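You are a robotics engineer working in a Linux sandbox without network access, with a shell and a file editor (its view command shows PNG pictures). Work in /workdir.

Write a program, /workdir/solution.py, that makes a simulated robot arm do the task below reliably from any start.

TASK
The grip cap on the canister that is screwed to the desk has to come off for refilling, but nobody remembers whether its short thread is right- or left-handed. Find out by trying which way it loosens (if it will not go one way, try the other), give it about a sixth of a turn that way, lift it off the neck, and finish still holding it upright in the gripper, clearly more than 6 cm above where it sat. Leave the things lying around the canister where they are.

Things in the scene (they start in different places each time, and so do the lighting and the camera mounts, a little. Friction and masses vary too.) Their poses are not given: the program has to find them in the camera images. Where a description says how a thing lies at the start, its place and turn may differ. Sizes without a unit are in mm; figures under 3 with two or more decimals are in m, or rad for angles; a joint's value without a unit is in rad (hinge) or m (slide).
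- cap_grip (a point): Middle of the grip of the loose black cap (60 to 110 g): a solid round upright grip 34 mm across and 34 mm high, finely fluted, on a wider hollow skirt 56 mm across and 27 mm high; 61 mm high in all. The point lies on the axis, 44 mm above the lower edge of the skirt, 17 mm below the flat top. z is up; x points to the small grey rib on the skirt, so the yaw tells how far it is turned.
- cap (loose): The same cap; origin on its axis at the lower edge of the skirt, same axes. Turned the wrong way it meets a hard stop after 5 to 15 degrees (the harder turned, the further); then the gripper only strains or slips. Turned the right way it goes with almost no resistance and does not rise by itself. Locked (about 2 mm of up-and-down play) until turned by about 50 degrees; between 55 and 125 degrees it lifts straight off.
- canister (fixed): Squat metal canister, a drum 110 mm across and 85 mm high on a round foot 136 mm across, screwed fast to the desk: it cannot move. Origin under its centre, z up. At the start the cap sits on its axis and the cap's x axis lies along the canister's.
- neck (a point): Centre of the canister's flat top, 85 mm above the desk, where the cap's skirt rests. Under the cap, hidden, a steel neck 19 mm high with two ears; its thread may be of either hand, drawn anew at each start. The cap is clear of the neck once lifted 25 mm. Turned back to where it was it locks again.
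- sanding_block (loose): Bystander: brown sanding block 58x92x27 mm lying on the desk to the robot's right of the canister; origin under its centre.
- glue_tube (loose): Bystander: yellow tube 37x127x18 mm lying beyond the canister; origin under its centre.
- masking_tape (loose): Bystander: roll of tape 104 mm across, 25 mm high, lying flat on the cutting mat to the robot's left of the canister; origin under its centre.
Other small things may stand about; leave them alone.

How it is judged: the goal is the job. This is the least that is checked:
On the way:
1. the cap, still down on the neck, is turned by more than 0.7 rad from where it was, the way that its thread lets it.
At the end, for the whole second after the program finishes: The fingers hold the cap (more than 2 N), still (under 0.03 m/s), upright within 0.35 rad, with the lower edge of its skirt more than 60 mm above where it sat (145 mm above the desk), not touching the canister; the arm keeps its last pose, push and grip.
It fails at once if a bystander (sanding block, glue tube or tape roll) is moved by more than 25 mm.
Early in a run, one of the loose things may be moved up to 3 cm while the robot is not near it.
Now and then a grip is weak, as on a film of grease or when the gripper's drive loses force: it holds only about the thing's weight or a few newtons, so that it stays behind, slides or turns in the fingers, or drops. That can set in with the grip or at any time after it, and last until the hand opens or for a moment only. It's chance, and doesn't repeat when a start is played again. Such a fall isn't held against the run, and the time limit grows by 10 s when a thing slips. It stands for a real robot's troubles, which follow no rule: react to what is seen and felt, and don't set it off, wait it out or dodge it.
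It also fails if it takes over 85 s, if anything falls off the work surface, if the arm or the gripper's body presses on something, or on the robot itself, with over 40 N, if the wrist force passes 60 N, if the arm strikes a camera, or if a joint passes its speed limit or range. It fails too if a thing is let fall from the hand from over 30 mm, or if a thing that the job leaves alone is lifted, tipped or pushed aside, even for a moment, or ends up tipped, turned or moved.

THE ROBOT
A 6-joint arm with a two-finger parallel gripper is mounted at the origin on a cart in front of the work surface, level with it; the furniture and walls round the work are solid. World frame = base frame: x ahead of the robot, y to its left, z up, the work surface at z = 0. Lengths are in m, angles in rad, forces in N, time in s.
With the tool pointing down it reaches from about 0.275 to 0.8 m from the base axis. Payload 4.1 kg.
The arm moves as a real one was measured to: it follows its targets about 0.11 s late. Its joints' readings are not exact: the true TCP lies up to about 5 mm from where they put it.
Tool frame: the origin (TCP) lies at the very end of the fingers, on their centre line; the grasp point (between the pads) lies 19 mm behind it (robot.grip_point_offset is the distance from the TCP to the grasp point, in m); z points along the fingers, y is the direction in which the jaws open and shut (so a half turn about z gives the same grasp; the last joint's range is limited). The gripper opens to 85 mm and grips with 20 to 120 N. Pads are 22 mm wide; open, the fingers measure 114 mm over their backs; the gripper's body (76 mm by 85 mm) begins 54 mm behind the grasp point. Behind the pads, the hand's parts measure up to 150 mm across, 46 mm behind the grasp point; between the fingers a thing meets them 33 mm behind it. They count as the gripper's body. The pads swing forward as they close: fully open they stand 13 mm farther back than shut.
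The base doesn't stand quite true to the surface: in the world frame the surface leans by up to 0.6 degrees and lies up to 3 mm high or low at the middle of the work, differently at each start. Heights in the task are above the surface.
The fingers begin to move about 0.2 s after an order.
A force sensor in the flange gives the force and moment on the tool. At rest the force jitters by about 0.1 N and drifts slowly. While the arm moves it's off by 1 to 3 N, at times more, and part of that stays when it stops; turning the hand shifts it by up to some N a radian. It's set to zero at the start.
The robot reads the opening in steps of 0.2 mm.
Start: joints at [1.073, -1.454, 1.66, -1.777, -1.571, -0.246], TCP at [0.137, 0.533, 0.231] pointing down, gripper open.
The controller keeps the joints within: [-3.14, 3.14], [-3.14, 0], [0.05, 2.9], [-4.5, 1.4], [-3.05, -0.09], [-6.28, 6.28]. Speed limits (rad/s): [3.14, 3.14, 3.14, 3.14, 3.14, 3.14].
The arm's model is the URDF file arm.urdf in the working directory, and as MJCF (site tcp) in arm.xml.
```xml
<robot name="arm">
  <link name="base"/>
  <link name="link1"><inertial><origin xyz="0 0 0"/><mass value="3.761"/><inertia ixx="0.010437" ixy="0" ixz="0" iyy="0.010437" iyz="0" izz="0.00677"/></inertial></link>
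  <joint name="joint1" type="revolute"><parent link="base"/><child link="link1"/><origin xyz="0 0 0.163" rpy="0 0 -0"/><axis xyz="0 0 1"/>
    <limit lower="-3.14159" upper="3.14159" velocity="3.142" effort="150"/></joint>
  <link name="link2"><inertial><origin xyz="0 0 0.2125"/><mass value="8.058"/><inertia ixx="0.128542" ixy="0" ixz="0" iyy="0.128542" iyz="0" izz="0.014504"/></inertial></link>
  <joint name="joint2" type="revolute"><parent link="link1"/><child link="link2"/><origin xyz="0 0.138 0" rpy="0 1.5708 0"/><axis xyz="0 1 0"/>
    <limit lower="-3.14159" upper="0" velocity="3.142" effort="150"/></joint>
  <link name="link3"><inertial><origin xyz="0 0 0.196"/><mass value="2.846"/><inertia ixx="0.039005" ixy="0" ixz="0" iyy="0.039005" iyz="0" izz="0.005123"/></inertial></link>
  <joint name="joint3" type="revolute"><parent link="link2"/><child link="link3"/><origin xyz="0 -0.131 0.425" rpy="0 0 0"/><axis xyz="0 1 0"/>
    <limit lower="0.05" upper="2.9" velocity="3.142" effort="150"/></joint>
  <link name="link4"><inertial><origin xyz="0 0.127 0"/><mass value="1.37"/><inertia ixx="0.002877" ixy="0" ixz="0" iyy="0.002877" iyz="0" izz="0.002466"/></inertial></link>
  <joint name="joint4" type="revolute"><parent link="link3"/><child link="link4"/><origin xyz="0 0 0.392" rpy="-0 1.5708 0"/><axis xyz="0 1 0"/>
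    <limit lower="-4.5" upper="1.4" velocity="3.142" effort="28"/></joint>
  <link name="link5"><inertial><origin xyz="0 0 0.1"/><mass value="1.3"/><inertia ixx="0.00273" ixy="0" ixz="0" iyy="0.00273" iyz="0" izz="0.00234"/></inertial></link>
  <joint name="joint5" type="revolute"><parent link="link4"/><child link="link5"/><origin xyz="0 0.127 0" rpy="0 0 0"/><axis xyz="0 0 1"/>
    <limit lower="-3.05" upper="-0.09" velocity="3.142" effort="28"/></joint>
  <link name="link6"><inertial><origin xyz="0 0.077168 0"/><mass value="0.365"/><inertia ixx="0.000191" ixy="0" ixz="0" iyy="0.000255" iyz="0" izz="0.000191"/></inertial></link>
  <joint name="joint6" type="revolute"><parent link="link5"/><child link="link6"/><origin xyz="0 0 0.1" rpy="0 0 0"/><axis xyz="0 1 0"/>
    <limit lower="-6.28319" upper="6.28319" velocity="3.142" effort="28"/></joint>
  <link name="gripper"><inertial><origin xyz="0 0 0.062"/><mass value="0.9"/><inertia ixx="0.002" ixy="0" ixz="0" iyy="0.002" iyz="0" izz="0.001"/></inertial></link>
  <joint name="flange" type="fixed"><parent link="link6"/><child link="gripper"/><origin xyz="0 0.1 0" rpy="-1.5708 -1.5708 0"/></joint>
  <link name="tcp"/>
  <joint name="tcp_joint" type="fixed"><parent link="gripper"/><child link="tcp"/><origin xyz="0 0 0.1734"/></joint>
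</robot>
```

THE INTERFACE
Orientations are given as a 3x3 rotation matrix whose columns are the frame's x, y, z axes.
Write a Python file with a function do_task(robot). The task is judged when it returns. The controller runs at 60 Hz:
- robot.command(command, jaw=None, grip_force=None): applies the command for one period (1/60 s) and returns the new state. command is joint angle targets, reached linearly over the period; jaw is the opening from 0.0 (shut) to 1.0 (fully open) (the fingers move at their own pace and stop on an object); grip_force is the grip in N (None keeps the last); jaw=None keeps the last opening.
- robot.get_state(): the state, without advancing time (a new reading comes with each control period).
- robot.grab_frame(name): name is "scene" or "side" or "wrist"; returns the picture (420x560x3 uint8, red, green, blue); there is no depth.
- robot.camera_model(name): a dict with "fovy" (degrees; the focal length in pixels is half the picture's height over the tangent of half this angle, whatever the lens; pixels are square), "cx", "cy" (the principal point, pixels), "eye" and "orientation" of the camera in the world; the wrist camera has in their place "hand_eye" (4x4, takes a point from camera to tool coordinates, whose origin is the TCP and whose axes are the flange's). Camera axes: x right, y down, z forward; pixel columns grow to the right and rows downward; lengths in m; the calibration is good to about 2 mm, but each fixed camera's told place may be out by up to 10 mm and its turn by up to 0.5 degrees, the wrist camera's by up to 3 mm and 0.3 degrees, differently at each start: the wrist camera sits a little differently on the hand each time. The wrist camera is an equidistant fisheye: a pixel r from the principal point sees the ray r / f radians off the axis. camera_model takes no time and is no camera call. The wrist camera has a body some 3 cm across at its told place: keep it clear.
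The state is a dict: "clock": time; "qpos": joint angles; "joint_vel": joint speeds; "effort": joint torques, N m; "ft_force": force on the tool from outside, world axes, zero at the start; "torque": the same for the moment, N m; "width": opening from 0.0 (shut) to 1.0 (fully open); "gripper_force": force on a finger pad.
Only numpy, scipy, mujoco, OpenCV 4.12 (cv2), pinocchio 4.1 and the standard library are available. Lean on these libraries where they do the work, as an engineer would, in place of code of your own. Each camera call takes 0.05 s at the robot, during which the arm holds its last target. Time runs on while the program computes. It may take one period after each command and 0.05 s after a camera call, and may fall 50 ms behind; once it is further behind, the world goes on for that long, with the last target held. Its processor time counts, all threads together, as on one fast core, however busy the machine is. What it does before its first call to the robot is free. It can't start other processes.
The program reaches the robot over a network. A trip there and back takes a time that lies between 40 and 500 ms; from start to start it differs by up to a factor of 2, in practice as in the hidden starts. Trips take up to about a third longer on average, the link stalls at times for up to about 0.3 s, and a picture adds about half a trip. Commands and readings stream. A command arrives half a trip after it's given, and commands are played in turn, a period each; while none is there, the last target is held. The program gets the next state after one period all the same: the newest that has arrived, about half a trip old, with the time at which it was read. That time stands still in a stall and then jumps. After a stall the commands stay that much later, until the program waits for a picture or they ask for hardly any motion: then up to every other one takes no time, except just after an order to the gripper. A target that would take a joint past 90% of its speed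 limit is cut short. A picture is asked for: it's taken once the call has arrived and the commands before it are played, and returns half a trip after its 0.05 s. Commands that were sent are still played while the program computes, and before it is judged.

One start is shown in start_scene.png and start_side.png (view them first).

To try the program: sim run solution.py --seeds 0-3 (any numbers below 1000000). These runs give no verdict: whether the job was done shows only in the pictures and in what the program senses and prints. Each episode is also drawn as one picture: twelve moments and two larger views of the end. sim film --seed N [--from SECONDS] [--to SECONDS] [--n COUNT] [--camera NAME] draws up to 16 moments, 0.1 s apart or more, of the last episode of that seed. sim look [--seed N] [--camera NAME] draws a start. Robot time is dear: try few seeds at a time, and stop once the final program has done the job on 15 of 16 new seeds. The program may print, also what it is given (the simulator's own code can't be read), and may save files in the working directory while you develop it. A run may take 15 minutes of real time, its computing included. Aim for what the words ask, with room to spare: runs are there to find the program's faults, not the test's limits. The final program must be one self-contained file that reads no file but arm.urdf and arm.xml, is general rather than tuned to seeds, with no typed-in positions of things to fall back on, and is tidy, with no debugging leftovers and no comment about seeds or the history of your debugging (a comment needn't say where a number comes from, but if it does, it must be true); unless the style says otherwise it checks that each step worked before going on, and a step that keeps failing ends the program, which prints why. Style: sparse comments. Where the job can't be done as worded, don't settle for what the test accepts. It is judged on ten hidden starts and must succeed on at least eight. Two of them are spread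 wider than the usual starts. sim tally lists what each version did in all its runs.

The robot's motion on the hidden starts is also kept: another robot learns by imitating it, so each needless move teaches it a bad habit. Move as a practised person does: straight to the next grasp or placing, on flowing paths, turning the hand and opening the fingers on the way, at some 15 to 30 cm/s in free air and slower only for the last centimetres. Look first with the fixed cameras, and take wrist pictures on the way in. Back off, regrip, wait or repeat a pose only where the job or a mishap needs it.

```bash
cd /workdir; ls -la; cat arm.xml; sim --help; nproc
```

View /workdir/start_scene.png

View /workdir/start_side.png

```text
total 732
drwxr-xr-x  3 agent agent   4096 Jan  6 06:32 .
drwxr-xr-x 23 root  root    4096 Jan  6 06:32 ..
-rw-r--r--  1 agent agent   2853 Jan  1  1970 arm.urdf
-rw-r--r--  1 agent agent   1908 Jan  1  1970 arm.xml
drwxr-xr-x  2 agent agent   4096 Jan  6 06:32 pics
-rw-r--r--  1 agent agent 385718 Jan  1  1970 start_scene.png
-rw-r--r--  1 agent agent 338748 Jan  1  1970 start_side.png
<mujoco model="arm">
  <compiler angle="radian" eulerseq="XYZ"/>
  <worldbody>
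    <body name="link1" pos="0 0 0.163" euler="0 0 -0">
      <joint name="joint1" axis="0 0 1" range="-3.14159 3.14159" armature="2.92"/>
      <inertial pos="0 0 0" mass="3.761" fullinertia="0.010437 0.010437 0.00677 0 0 0"/>
      <body name="link2" pos="0 0.138 0" euler="0 1.5708 0">
        <joint name="joint2" axis="0 1 0" range="-3.14159 0" armature="2.92"/>
        <inertial pos="0 0 0.2125" mass="8.058" fullinertia="0.128542 0.128542 0.014504 0 0 0"/>
        <body name="link3" pos="0 -0.131 0.425" euler="0 0 0">
          <joint name="joint3" axis="0 1 0" range="0.05 2.9" armature="2.59"/>
          <inertial pos="0 0 0.196" mass="2.846" fullinertia="0.039005 0.039005 0.005123 0 0 0"/>
          <body name="link4" pos="0 0 0.392" euler="-0 1.5708 0">
            <joint name="joint4" axis="0 1 0" range="-4.5 1.4" armature="0.302"/>
            <inertial pos="0 0.127 0" mass="1.37" fullinertia="0.002877 0.002877 0.002466 0 0 0"/>
            <body name="link5" pos="0 0.127 0" euler="0 0 0">
              <joint name="joint5" axis="0 0 1" range="-3.05 -0.09" armature="0.297"/>
              <inertial pos="0 0 0.1" mass="1.3" fullinertia="0.00273 0.00273 0.00234 0 0 0"/>
              <body name="link6" pos="0 0 0.1" euler="0 0 0">
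                <joint name="joint6" axis="0 1 0" range="-6.28319 6.28319" armature="0.292"/>
                <inertial pos="0 0.077168 0" mass="0.365" fullinertia="0.000191 0.000255 0.000191 0 0 0"/>
                <body name="gripper" pos="0 0.1 0" euler="-1.5708 -1.5708 0">
                  <inertial pos="0 0 0.062" mass="0.9" diaginertia="0.002 0.002 0.001"/>
                  <site name="tcp" pos="0 0 0.1734"/>
                </body>
              </body>
            </body>
          </body>
        </body>
      </body>
    </body>
  </worldbody>
</mujoco>usage: sim [-h] {run,look,film,tally} ...

positional arguments:
  {run,look,film,tally}

options:
  -h, --help            show this help message and exit
4
```

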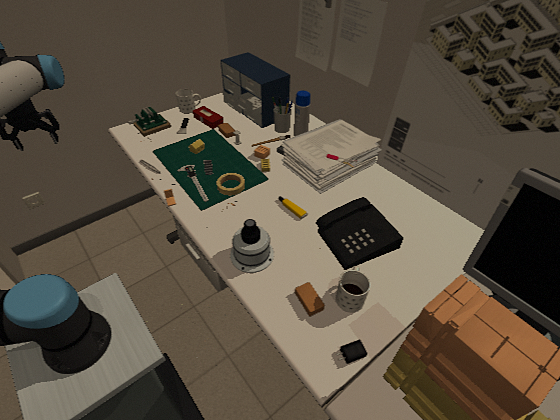

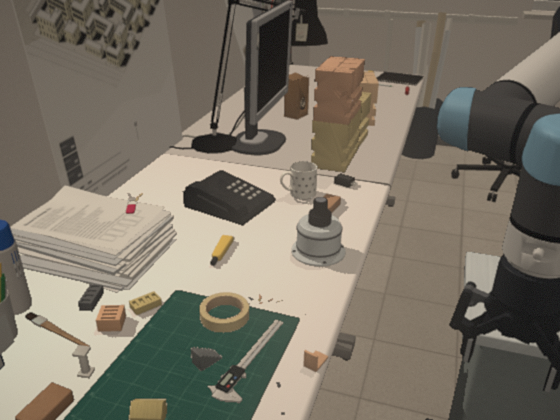

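```bash
cd /workdir; sim run --help; sim look --help; sim film --help; for s in 1 2 3 4; do sim look --seed $s; done; ls pics
```

```text
usage: sim run [-h] [--seeds SEEDS] [--film] program

positional arguments:
  program

options:
  -h, --help     show this help message and exit
  --seeds SEEDS
  --film
usage: sim look [-h] [--seed SEED] [--camera CAMERA]

options:
  -h, --help       show this help message and exit
  --seed SEED
  --camera CAMERA
usage: sim film [-h] [--seed SEED] [--from START] [--to STOP] [--n N]
                [--camera CAMERA]

options:
  -h, --help       show this help message and exit
  --seed SEED
  --from START
  --to STOP
  --n N
  --camera CAMERA
picture: /workdir/pics/look_1.png
picture: /workdir/pics/look_2.png
picture: /workdir/pics/look_3.png
picture: /workdir/pics/look_4.png
look_1.png
look_2.png
look_3.png
look_4.png
```

```bash
cd /workdir; python3 -c "
import cv2
for s in range(1,5): print(cv2.imread(f'pics/look_{s}.png').shape)"; sim look --seed 1 --camera side;  sim look --seed 1 --camera wrist; ls pics
```

View /workdir/pics/look_2.png

```text
(420, 560, 3)
(420, 560, 3)
(420, 560, 3)
(420, 560, 3)
picture: /workdir/pics/look_5.png
picture: /workdir/pics/look_6.png
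look_1.png
look_2.png
look_3.png
look_4.png
look_5.png
look_6.png
```

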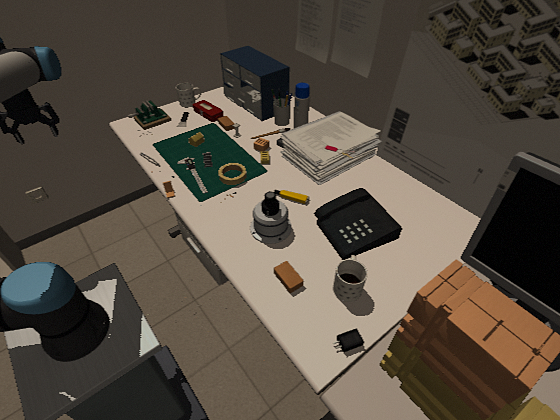

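```bash
cd /workdir; mkdir -p data; cat > grab.py <<'E'
import numpy as np, pickle, glob
def do_task(robot):
    d={}
    for n in ("scene","side","wrist"):
        d[n]=(robot.grab_frame(n),robot.camera_model(n)); print(n,d[n][1], robot.get_state()['clock'])
    d['state']=robot.get_state(); print(d['state'], robot.grip_point_offset, [a for a in dir(robot) if a[0]!='_'])
    import os,time
    pickle.dump(d,open(f"/workdir/data/g_{int(time.time()*1000)}_{np.random.randint(1e6)}.pkl","wb"))
E
sim run grab.py --seeds 0-7; ls data
```

```text
seed 0: ran (3.02 s)
  peaks (forces smoothed over 0.04 s; joint_speed as a share of its limit): {'wrist_N': 0.05, 'joint_speed': 0.0}
  printed:
    scene {'fovy': 62.377988109761105, 'cx': 281.0225191748689, 'cy': 208.45924092421626, 'eye': array([ 0.15316277, -0.63999059,  0.83823507]), 'orientation': array([[ 0.77327621, -0.46039397,  0.43598314],
           [-0.63330155, -0.52696434,  0.56677837],
           [-0.03119378, -0.71438503, -0.6990572 ]])} 0.4
    side {'fovy': 42.54710976736394, 'cx': 274.4851340027611, 'cy': 217.51254401782353, 'eye': array([0.23850894, 1.07857155, 0.70930699]), 'orientation': array([[-0.94899882, -0.13434555,  0.2852236 ],
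           [-0.31504103,  0.43926476, -0.8413059 ],
           [-0.01226297, -0.88825545, -0.4591861 ]])} 0.975
    wrist {'fovy': 65.70646984690485, 'cx': 276.68338365863065, 'cy': 207.71044535988386, 'hand_eye': array([[-1.48825589e-03, -9.58365229e-01, -2.85541367e-01,
             7.33532389e-02],
           [ 9.99998882e-01, -1.38546521e-03, -5.61994031e-04,
            -1.69546665e-02],
           [ 1.42987909e-04, -2.85541884e-01,  9.58366220e-01,
            -1.42029669e-01],
           [ 0.00000000e+00,  0.00000000e+00,  0.00000000e+00,
             1.00000000e+00]])} 1.55
    {'clock': 1.55, 'qpos': array([ 1.072884, -1.453548,  1.659996, -1.777284, -1.5708  , -0.246084]), 'joint_vel': array([-7.39298398e-04,  5.50420574e-04, -5.85794193e-04,  8.54256311e-04,
            5.78834218e-05, -3.73332402e-04]), 'effort': array([-1.45031060e-02, -2.83640868e+01, -2.26390215e+01, -2.51590934e+00,
           -1.08311771e-02,  1.58931252e-02]), 'ft_force': array([ 0.15744167, -0.17170138, -0.02949838]), 'torque': array([ 0.00395349, -0.00507963,  0.00145555]), 'gripper_force': 0.0, 'width': 1.0003981264637} 0.0187 ['Unreachable', 'camera_model', 'command', 'get_state', 'grab_frame', 'grip_point_offset']
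seed 1: ran (2.68 s)
  peaks (forces smoothed over 0.04 s; joint_speed as a share of its limit): {'wrist_N': 0.03, 'joint_speed': 0.0}
  printed:
    scene {'fovy': 62.377988109761105, 'cx': 281.0225191748689, 'cy': 208.45924092421626, 'eye': array([ 0.17787159, -0.61530295,  0.84163636]), 'orientation': array([[ 0.77783945, -0.44509189,  0.44368795],
           [-0.62839194, -0.54020204,  0.55973684],
           [-0.00945319, -0.71419533, -0.69988261]])} 0.3167
    side {'fovy': 42.54710976736394, 'cx': 274.4851340027611, 'cy': 217.51254401782353, 'eye': array([0.26208968, 1.08747568, 0.72637076]), 'orientation': array([[-0.95478643, -0.14247792,  0.26092703],
           [-0.29727899,  0.44917408, -0.84253655],
           [ 0.0028412 , -0.88201059, -0.47122101]])} 0.7833
    wrist {'fovy': 65.70646984690485, 'cx': 276.68338365863065, 'cy': 207.71044535988386, 'hand_eye': array([[-1.48825589e-03, -9.58365229e-01, -2.85541367e-01,
             7.33533218e-02],
           [ 9.99998882e-01, -1.38546521e-03, -5.61994031e-04,
            -1.69562921e-02],
           [ 1.42987909e-04, -2.85541884e-01,  9.58366220e-01,
            -1.42027520e-01],
           [ 0.00000000e+00,  0.00000000e+00,  0.00000000e+00,
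             1.00000000e+00]])} 1.25
    {'clock': 1.25, 'qpos': array([ 1.072908, -1.4535  ,  1.660008, -1.777296, -1.570788, -0.246084]), 'joint_vel': array([ 4.02314507e-04, -8.28195856e-05,  5.86239569e-04, -9.13093061e-04,
            1.06582789e-03, -4.84912303e-04]), 'effort': array([-2.64672963e-01, -2.79957461e+01, -2.26989099e+01, -2.52736649e+00,
           -4.21960429e-03, -7.69488807e-05]), 'ft_force': array([ 0.11587758, -0.32051833,  0.20340688]), 'torque': array([-0.00662278,  0.00048677,  0.00039956]), 'gripper_force': 0.0, 'width': 1.0003981264637} 0.0187 ['Unreachable', 'camera_model', 'command', 'get_state', 'grab_frame', 'grip_point_offset']
seed 2: ran (2.73 s)
  peaks (forces smoothed over 0.04 s; joint_speed as a share of its limit): {'wrist_N': 0.02, 'joint_speed': 0.0}
  printed:
    scene {'fovy': 62.377988109761105, 'cx': 281.0225191748689, 'cy': 208.45924092421626, 'eye': array([ 0.14558927, -0.63822504,  0.83784005]), 'orientation': array([[ 0.78289307, -0.43605395,  0.44377404],
           [-0.62215144, -0.54589221,  0.5611856 ],
           [-0.00245441, -0.71544297, -0.69866682]])} 0.3333
    side {'fovy': 42.54710976736394, 'cx': 274.4851340027611, 'cy': 217.51254401782353, 'eye': array([0.26099544, 1.07947369, 0.72633032]), 'orientation': array([[-0.94782294, -0.12514424,  0.29320743],
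           [-0.31743601,  0.45538272, -0.8317818 ],
           [-0.02942889, -0.88145646, -0.47134748]])} 0.825
    wrist {'fovy': 65.70646984690485, 'cx': 276.68338365863065, 'cy': 207.71044535988386, 'hand_eye': array([[-1.48825589e-03, -9.58365229e-01, -2.85541367e-01,
             7.33553130e-02],
           [ 9.99998882e-01, -1.38546521e-03, -5.61994031e-04,
            -1.69611738e-02],
           [ 1.42987909e-04, -2.85541884e-01,  9.58366220e-01,
            -1.42023551e-01],
           [ 0.00000000e+00,  0.00000000e+00,  0.00000000e+00,
             1.00000000e+00]])} 1.3
    {'clock': 1.3, 'qpos': array([ 1.072872, -1.453464,  1.659996, -1.777332, -1.5708  , -0.24612 ]), 'joint_vel': array([ 6.03268067e-04,  6.59653736e-05,  1.52359661e-03, -5.64116197e-04,
            1.15461051e-04, -1.71759068e-04]), 'effort': array([ 6.33751449e-02, -2.84367463e+01, -2.26110406e+01, -2.50017167e+00,
            7.65876755e-03,  2.75057351e-03]), 'ft_force': array([-0.15436705,  0.1217091 , -0.02721894]), 'torque': array([-0.0005574 , -0.00288557,  0.00336157]), 'gripper_force': 0.0, 'width': 1.0003981264637} 0.0187 ['Unreachable', 'camera_model', 'command', 'get_state', 'grab_frame', 'grip_point_offset']
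seed 3: ran (2.65 s)
  peaks (forces smoothed over 0.04 s; joint_speed as a share of its limit): {'wrist_N': 0.03, 'joint_speed': 0.0}
  printed:
    scene {'fovy': 62.377988109761105, 'cx': 281.0225191748689, 'cy': 208.45924092421626, 'eye': array([ 0.14955408, -0.62224122,  0.83926373]), 'orientation': array([[ 0.80552004, -0.39441045,  0.44224186],
           [-0.59192945, -0.57022362,  0.5696179 ],
           [ 0.0275135 , -0.72061462, -0.69278971]])} 0.3167
    side {'fovy': 42.54710976736394, 'cx': 274.4851340027611, 'cy': 217.51254401782353, 'eye': array([0.23081243, 1.0817599 , 0.71419272]), 'orientation': array([[-0.93741557, -0.17473961,  0.30119448],
           [-0.34787835,  0.4320686 , -0.83204409],
           [ 0.01525438, -0.88475013, -0.46581596]])} 0.7667
    wrist {'fovy': 65.70646984690485, 'cx': 276.68338365863065, 'cy': 207.71044535988386, 'hand_eye': array([[-1.48825589e-03, -9.58365229e-01, -2.85541367e-01,
             7.33544500e-02],
           [ 9.99998882e-01, -1.38546521e-03, -5.61994031e-04,
            -1.69567228e-02],
           [ 1.42987909e-04, -2.85541884e-01,  9.58366220e-01,
            -1.42028496e-01],
           [ 0.00000000e+00,  0.00000000e+00,  0.00000000e+00,
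             1.00000000e+00]])} 1.2083
    {'clock': 1.2083, 'qpos': array([ 1.072884, -1.453488,  1.65996 , -1.777272, -1.570788, -0.246108]), 'joint_vel': array([ 3.43680940e-04, -4.91921382e-04,  1.81197981e-05,  2.92217372e-04,
            3.94494560e-04, -8.87462601e-06]), 'effort': array([ 3.10874147e-01, -2.84500702e+01, -2.26273665e+01, -2.48904764e+00,
            1.33733265e-02,  3.45302662e-03]), 'ft_force': array([-0.29729156, -0.13433058,  0.36858095]), 'torque': array([0.00076622, 0.00104965, 0.00143117]), 'gripper_force': 0.0, 'width': 1.0003981264637} 0.0187 ['Unreachable', 'camera_model', 'command', 'get_state', 'grab_frame', 'grip_point_offset']
seed 4: ran (2.83 s)
  peaks (forces smoothed over 0.04 s; joint_speed as a share of its limit): {'wrist_N': 0.03, 'joint_speed': 0.0}
  printed:
    scene {'fovy': 62.377988109761105, 'cx': 281.0225191748689, 'cy': 208.45924092421626, 'eye': array([ 0.1690829 , -0.60868656,  0.86964002]), 'orientation': array([[ 0.77848706, -0.45589033,  0.43141849],
           [-0.62765654, -0.56294681,  0.53771569],
           [-0.00227372, -0.68938734, -0.72438935]])} 0.3583
    side {'fovy': 42.54710976736394, 'cx': 274.4851340027611, 'cy': 217.51254401782353, 'eye': array([0.24918784, 1.08825419, 0.72798678]), 'orientation': array([[-0.93968777, -0.18241271,  0.28933111],
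           [-0.34058995,  0.4214025 , -0.84048701],
           [ 0.03139066, -0.88833864, -0.45811471]])} 0.8667
    wrist {'fovy': 65.70646984690485, 'cx': 276.68338365863065, 'cy': 207.71044535988386, 'hand_eye': array([[-1.48825589e-03, -9.58365229e-01, -2.85541367e-01,
             7.33523801e-02],
           [ 9.99998882e-01, -1.38546521e-03, -5.61994031e-04,
            -1.69552949e-02],
           [ 1.42987909e-04, -2.85541884e-01,  9.58366220e-01,
            -1.42027595e-01],
           [ 0.00000000e+00,  0.00000000e+00,  0.00000000e+00,
             1.00000000e+00]])} 1.375
    {'clock': 1.375, 'qpos': array([ 1.072896, -1.4535  ,  1.660008, -1.77732 , -1.5708  , -0.246132]), 'joint_vel': array([ 8.41388380e-05, -2.73467296e-04,  3.68529293e-04, -3.15758788e-04,
           -6.88919979e-05,  3.67945664e-04]), 'effort': array([-1.99003884e-01, -2.80017822e+01, -2.27192866e+01, -2.52183227e+00,
           -3.19871041e-02, -2.23427921e-03]), 'ft_force': array([ 0.05854469, -0.20525978, -0.15377592]), 'torque': array([ 0.00500909, -0.00690142,  0.00419818]), 'gripper_force': 0.0, 'width': 1.0003981264637} 0.0187 ['Unreachable', 'camera_model', 'command', 'get_state', 'grab_frame', 'grip_point_offset']
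seed 5: ran (2.39 s)
  peaks (forces smoothed over 0.04 s; joint_speed as a share of its limit): {'wrist_N': 0.02, 'joint_speed': 0.0}
  printed:
    scene {'fovy': 62.377988109761105, 'cx': 281.0225191748689, 'cy': 208.45924092421626, 'eye': array([ 0.16198154, -0.61230634,  0.83270132]), 'orientation': array([[ 0.76434239, -0.44931447,  0.46249024],
           [-0.64461493, -0.51477585,  0.56522334],
           [-0.01588422, -0.73015227, -0.68309982]])} 0.2583
    side {'fovy': 42.54710976736394, 'cx': 274.4851340027611, 'cy': 217.51254401782353, 'eye': array([0.26496952, 1.07033694, 0.72084289]), 'orientation': array([[-0.95358995, -0.12490917,  0.27397794],
           [-0.3001976 ,  0.46509694, -0.83280624],
           [-0.02340117, -0.87640318, -0.4810092 ]])} 0.6333
    wrist {'fovy': 65.70646984690485, 'cx': 276.68338365863065, 'cy': 207.71044535988386, 'hand_eye': array([[-1.48825589e-03, -9.58365229e-01, -2.85541367e-01,
             7.33554658e-02],
           [ 9.99998882e-01, -1.38546521e-03, -5.61994031e-04,
            -1.69602427e-02],
           [ 1.42987909e-04, -2.85541884e-01,  9.58366220e-01,
            -1.42025042e-01],
           [ 0.00000000e+00,  0.00000000e+00,  0.00000000e+00,
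             1.00000000e+00]])} 0.9833
    {'clock': 0.9833, 'qpos': array([ 1.072896, -1.453488,  1.659984, -1.777296, -1.570824, -0.246108]), 'joint_vel': array([ 3.70659301e-04,  3.42228178e-05,  2.79244878e-04,  2.29213731e-05,
            7.33126264e-04, -4.19220331e-05]), 'effort': array([-4.85149934e-03, -2.84613246e+01, -2.26016589e+01, -2.51274125e+00,
           -3.26307379e-02, -1.22899790e-02]), 'ft_force': array([0.01713128, 0.05459564, 0.19075403]), 'torque': array([-0.00110921,  0.00328137, -0.00523845]), 'gripper_force': 0.0, 'width': 1.0003981264637} 0.0187 ['Unreachable', 'camera_model', 'command', 'get_state', 'grab_frame', 'grip_point_offset']
seed 6: ran (2.43 s)
  peaks (forces smoothed over 0.04 s; joint_speed as a share of its limit): {'wrist_N': 0.05, 'joint_speed': 0.0}
  printed:
    scene {'fovy': 62.377988109761105, 'cx': 281.0225191748689, 'cy': 208.45924092421626, 'eye': array([ 0.17786376, -0.60558119,  0.86826891]), 'orientation': array([[ 0.77305444, -0.45995654,  0.43683729],
           [-0.63403214, -0.53882469,  0.55468117],
           [-0.01975051, -0.70576762, -0.70816805]])} 0.2667
    side {'fovy': 42.54710976736394, 'cx': 274.4851340027611, 'cy': 217.51254401782353, 'eye': array([0.24481314, 1.07992284, 0.73483557]), 'orientation': array([[-0.9445799 , -0.16035787,  0.28645097],
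           [-0.32826785,  0.45340157, -0.82865387],
           [ 0.00300386, -0.87676244, -0.48091434]])} 0.6417
    wrist {'fovy': 65.70646984690485, 'cx': 276.68338365863065, 'cy': 207.71044535988386, 'hand_eye': array([[-1.48825589e-03, -9.58365229e-01, -2.85541367e-01,
             7.33536501e-02],
           [ 9.99998882e-01, -1.38546521e-03, -5.61994031e-04,
            -1.69561888e-02],
           [ 1.42987909e-04, -2.85541884e-01,  9.58366220e-01,
            -1.42028121e-01],
           [ 0.00000000e+00,  0.00000000e+00,  0.00000000e+00,
             1.00000000e+00]])} 1.025
    {'clock': 1.025, 'qpos': array([ 1.072884, -1.4535  ,  1.659984, -1.777272, -1.570788, -0.246096]), 'joint_vel': array([-6.84444897e-04, -1.03923622e-03,  3.06289863e-04, -5.95693092e-04,
            1.52927913e-05, -7.53960246e-04]), 'effort': array([-2.26870708e-01, -2.80974711e+01, -2.26597442e+01, -2.50109796e+00,
           -2.50983517e-02,  1.55202934e-02]), 'ft_force': array([-0.10656695, -0.21879536, -0.30367117]), 'torque': array([ 0.00760129,  0.00564209, -0.0041172 ]), 'gripper_force': 0.0, 'width': 1.0003981264637} 0.0187 ['Unreachable', 'camera_model', 'command', 'get_state', 'grab_frame', 'grip_point_offset']
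seed 7: ran (2.56 s)
  peaks (forces smoothed over 0.04 s; joint_speed as a share of its limit): {'wrist_N': 0.02, 'joint_speed': 0.0}
  printed:
    scene {'fovy': 62.377988109761105, 'cx': 281.0225191748689, 'cy': 208.45924092421626, 'eye': array([ 0.13412335, -0.63209068,  0.82754192]), 'orientation': array([[ 0.75260548, -0.45382264,  0.47710585],
           [-0.6582802 , -0.50107585,  0.56177413],
           [-0.0158796 , -0.73686362, -0.67585489]])} 0.3
    side {'fovy': 42.54710976736394, 'cx': 274.4851340027611, 'cy': 217.51254401782353, 'eye': array([0.2359194 , 1.06001669, 0.70552798]), 'orientation': array([[-0.93960393, -0.16703859,  0.29873493],
           [-0.34203064,  0.42604669, -0.83755553],
           [ 0.01262906, -0.88914697, -0.45744746]])} 0.7083
    wrist {'fovy': 65.70646984690485, 'cx': 276.68338365863065, 'cy': 207.71044535988386, 'hand_eye': array([[-1.48825589e-03, -9.58365229e-01, -2.85541367e-01,
             7.33530219e-02],
           [ 9.99998882e-01, -1.38546521e-03, -5.61994031e-04,
            -1.69561977e-02],
           [ 1.42987909e-04, -2.85541884e-01,  9.58366220e-01,
            -1.42027233e-01],
           [ 0.00000000e+00,  0.00000000e+00,  0.00000000e+00,
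             1.00000000e+00]])} 1.1333
    {'clock': 1.1333, 'qpos': array([ 1.072896, -1.453512,  1.66002 , -1.777308, -1.570788, -0.246108]), 'joint_vel': array([-4.78926458e-04,  1.00488865e-05, -8.37458606e-05,  3.74832908e-05,
           -2.71642356e-04, -2.01218138e-04]), 'effort': array([ 1.38951116e-01, -2.85103216e+01, -2.25861242e+01, -2.49859275e+00,
           -4.83463281e-03,  1.55144112e-02]), 'ft_force': array([-0.02655326,  0.22598811,  0.14381052]), 'torque': array([0.0085177 , 0.00307028, 0.00026278]), 'gripper_force': 0.0, 'width': 1.0003981264637} 0.0187 ['Unreachable', 'camera_model', 'command', 'get_state', 'grab_frame', 'grip_point_offset']
8 run
g_1799217192604_817676.pkl
g_1799217192620_865682.pkl
g_1799217192969_401254.pkl
g_1799217193401_993055.pkl
g_1799217197337_334495.pkl
g_1799217197699_79846.pkl
g_1799217197700_970806.pkl
g_1799217198896_914752.pkl
```

```bash
cd /workdir; cat > view.py <<'E'
import pickle,glob,cv2,numpy as np
D=[pickle.load(open(f,'rb')) for f in sorted(glob.glob('data/g_*'))]
def proj(m,p):
    f=210/np.tan(np.radians(m['fovy'])/2); c=m['orientation'].T@(p-m['eye']); return np.array([m['cx']+f*c[0]/c[2],m['cy']+f*c[1]/c[2]])
rows=[]
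for n in('scene','side'):
    t=[]
    for d in D:
        u,v=proj(d[n][1],np.array([.5,-.04,.07])).astype(int)
        t.append(cv2.resize(d[n][0][v-65:v+65,u-65:u+65],None,fx=3,fy=3,interpolation=cv2.INTER_CUBIC))
    rows+= [np.hstack(t[:4]),np.hstack(t[4:])]
cv2.imwrite('v.png',np.vstack(rows)[...,::-1])
cv2.imwrite('w.png',D[0]['wrist'][0][...,::-1])
E
python3 view.py
```

View /workdir/v.png

View /workdir/w.png

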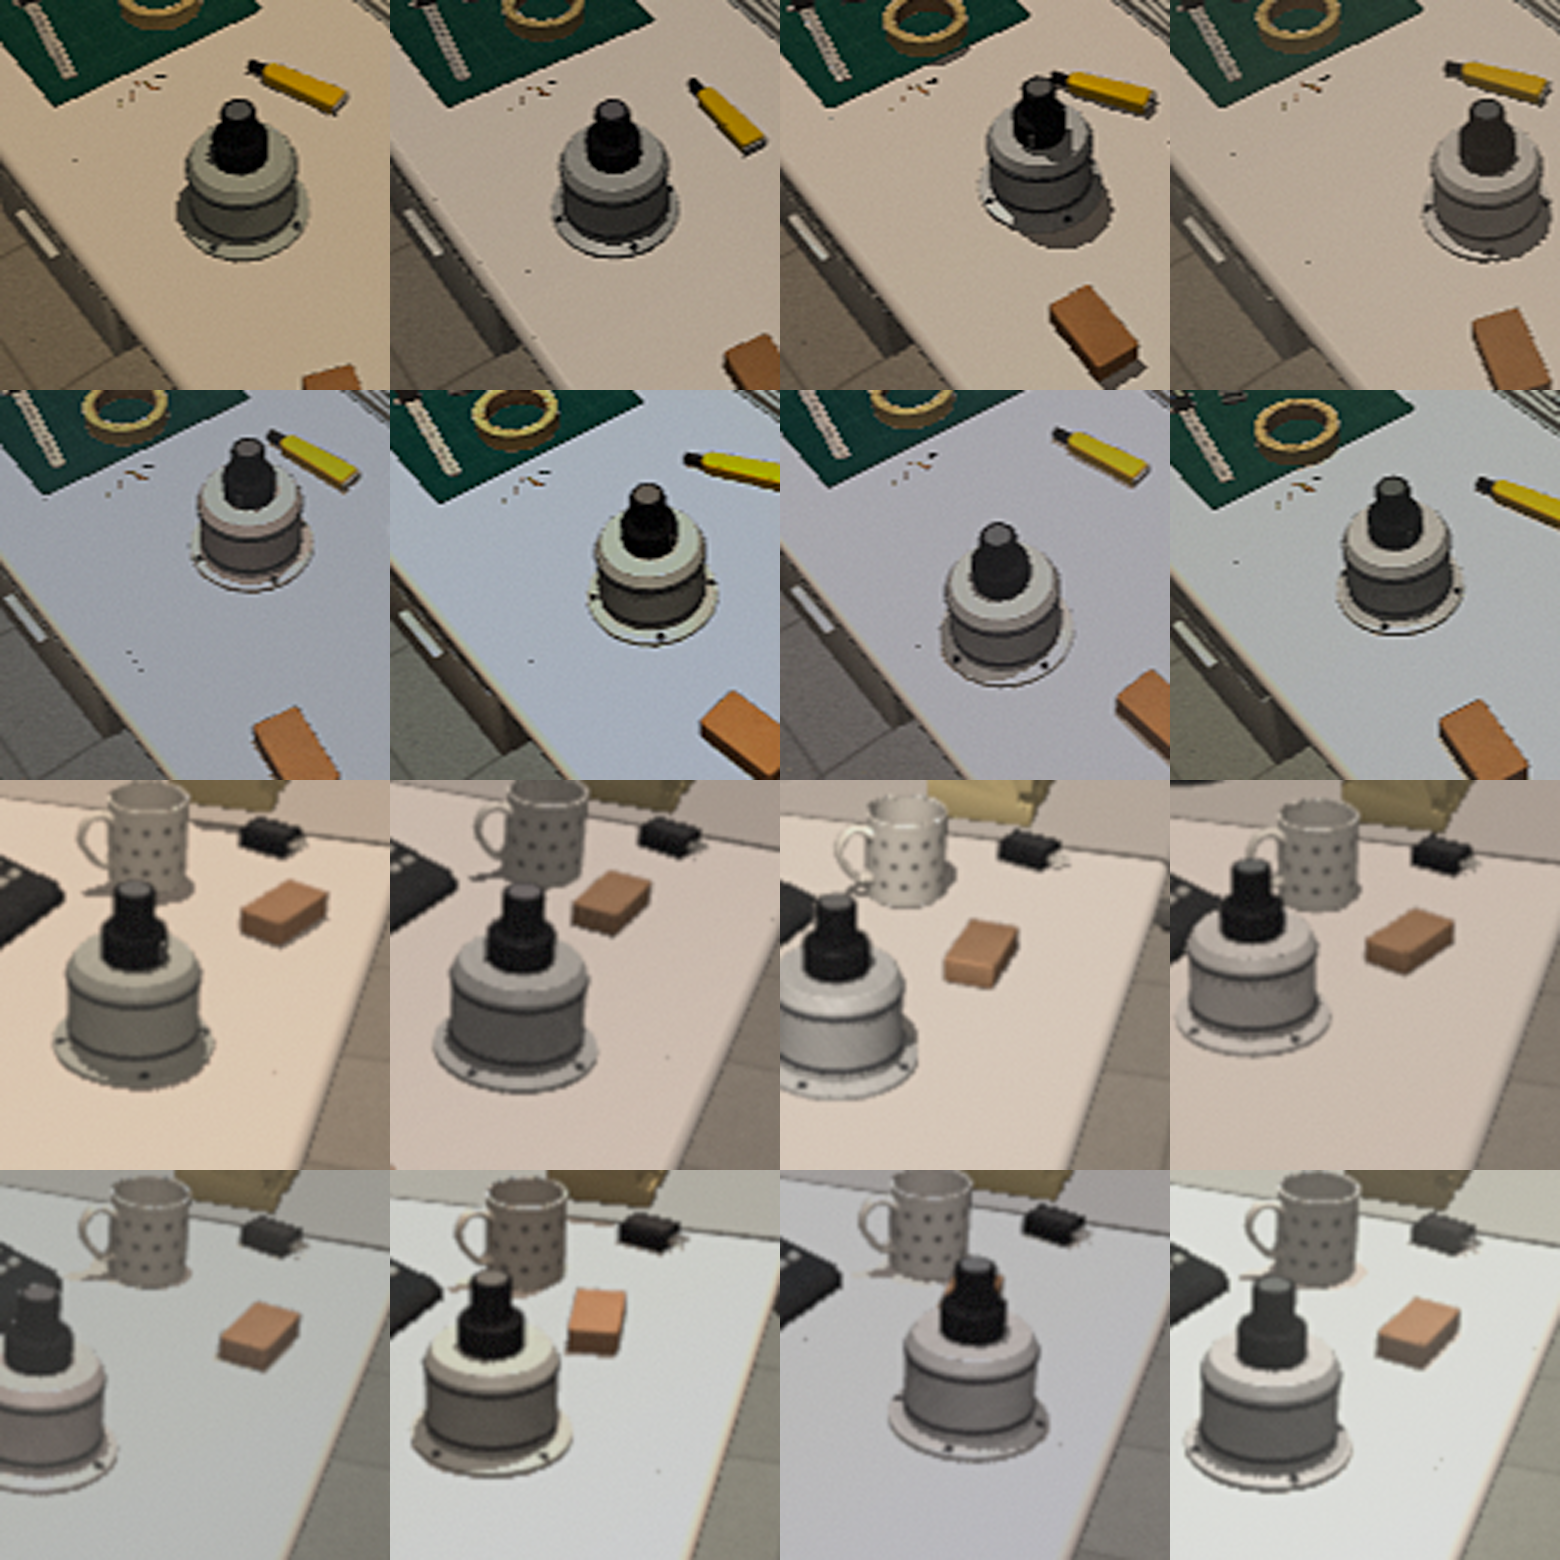

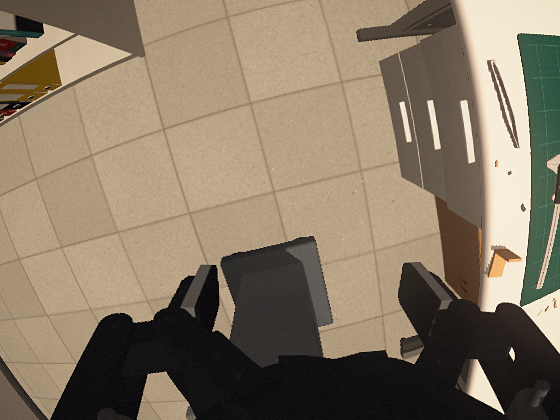

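```bash
cd /workdir; cat > base.py <<'E'
import cv2, mujoco, numpy as np
from scipy import ndimage
from scipy.optimize import least_squares
from scipy.spatial.transform import Rotation
cv2.setNumThreads(1)
DT=1/60
NECK_Z=.085; SKIRT_R=.028; SKIRT_H=.027; GRIP_R=.017; CAP_H=.061
UP=np.array([0,0,1.])
class View:
    def __init__(s,img,m,hand=None):
        s.rgb=img; s.grey=cv2.cvtColor(img,cv2.COLOR_RGB2GRAY).astype(np.float32)
        s.f=img.shape[0]/2/np.tan(np.radians(m['fovy'])/2); s.c=np.array([m['cx'],m['cy']])
        s.fish=hand is not None
        if s.fish:
            T=hand@m['hand_eye']; s.R,s.eye=T[:3,:3],T[:3,3]
        else: s.R,s.eye=np.array(m['orientation']),np.array(m['eye'])
    def project(s,p):
        c=(p-s.eye)@s.R
        if s.fish:
            r=np.hypot(c[...,0],c[...,1])+1e-12; k=np.arctan2(r,c[...,2])/r
        else: k=1/np.maximum(c[...,2],1e-3)
        return s.c+s.f*c[...,:2]*k[...,None]
    def sample(s,p,img=None):
        uv=s.project(p)
        return ndimage.map_coordinates(s.grey if img is None else img,[uv[...,1],uv[...,0]],order=1,mode='nearest')
def ring(r,z,a):
    a=np.asarray(a); return np.stack([r*np.cos(a),r*np.sin(a),np.full(a.shape,z)],-1)
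def cap_scores(v,xy):
    base=np.c_[xy,np.full(len(xy),NECK_Z)]
    d=v.eye-base; az=np.arctan2(d[:,1],d[:,0])
    dark=np.vstack([ring(SKIRT_R,.008,[-.9,0,.9]),ring(SKIRT_R,.022,[-.9,0,.9]),ring(GRIP_R,.036,[-.7,.7]),ring(GRIP_R,.050,[-.7,.7])])
    pale=ring(.040,0,np.linspace(-1.7,1.7,9))
    m=np.vstack([dark,pale]); c,s=np.cos(az)[:,None],np.sin(az)[:,None]
    p=base[:,None]+np.stack([c*m[:,0]-s*m[:,1],s*m[:,0]+c*m[:,1],0*c+m[:,2]],-1)
    uv=v.project(p).astype(np.float32)
    g=cv2.remap(np.log(v.grey+12),uv,None,cv2.INTER_LINEAR,borderMode=cv2.BORDER_REPLICATE)
    a,b=g[:,:len(dark)],g[:,len(dark):]
    return b.mean(1)-a.mean(1)-a.std(1)-b.std(1)
def coarse(views):
    xs,ys=np.arange(.25,.82,.005),np.arange(-.55,.55,.005)
    xy=np.stack(np.meshgrid(xs,ys,indexing='ij'),-1)
    S=[cap_scores(v,xy.reshape(-1,2)).reshape(xy.shape[:2]) for v in views]
    M=[ndimage.maximum_filter(s,7) for s in S]
    J=np.minimum(*M); i=np.unravel_index(J.argmax(),J.shape)
    near=np.abs(xy-xy[i]).max(-1)<.021
    P=[xy[near][s[near].argmax()] for s in S]
    far=np.abs(xy-xy[i]).max(-1)>.06
    return np.mean(P,0),P,J[i],J[far].max(),[(s[near].max(),s[far].max()) for s in S]
E
cat > t1.py <<'E'
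from base import *
import pickle,glob,time
np.set_printoptions(precision=3,suppress=True)
for f in sorted(glob.glob('data/g_*')):
    d=pickle.load(open(f,'rb')); t=time.time()
    r=coarse([View(*d[n]) for n in('scene','side')]); print(r[0],r[1],np.array(r[2:4]),np.array(r[4]).ravel(),round(time.time()-t,3))
E
python3 t1.py
```

```text
[ 0.558 -0.032] [array([ 0.56, -0.03]), array([ 0.555, -0.035])] [1.347 0.371] [2.026 0.769 1.347 1.013] 0.088
[ 0.548 -0.02 ] [array([ 0.545, -0.02 ]), array([ 0.55, -0.02])] [1.578 0.326] [2.048 0.933 1.578 1.083] 0.055
[ 0.6   -0.007] [array([ 0.595, -0.015]), array([0.605, 0.   ])] [1.458 0.247] [1.741 0.797 1.458 0.963] 0.053
[ 0.615 -0.08 ] [array([ 0.62 , -0.085]), array([ 0.61 , -0.075])] [1.188 0.105] [1.188 0.586 1.52  0.956] 0.052
[0.615 0.025] [array([0.615, 0.025]), array([0.615, 0.025])] [1.145 0.203] [1.416 0.868 1.145 0.758] 0.056
[ 0.58  -0.035] [array([ 0.58 , -0.035]), array([ 0.58 , -0.035])] [1.822 0.2  ] [2.357 0.919 1.822 1.046] 0.05
[ 0.518 -0.065] [array([ 0.52 , -0.055]), array([ 0.515, -0.075])] [1.425 0.143] [1.425 0.69  1.715 1.076] 0.051
[ 0.568 -0.005] [array([ 0.565, -0.005]), array([ 0.57 , -0.005])] [1.212 0.296] [1.511 0.834 1.212 1.075] 0.053
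```

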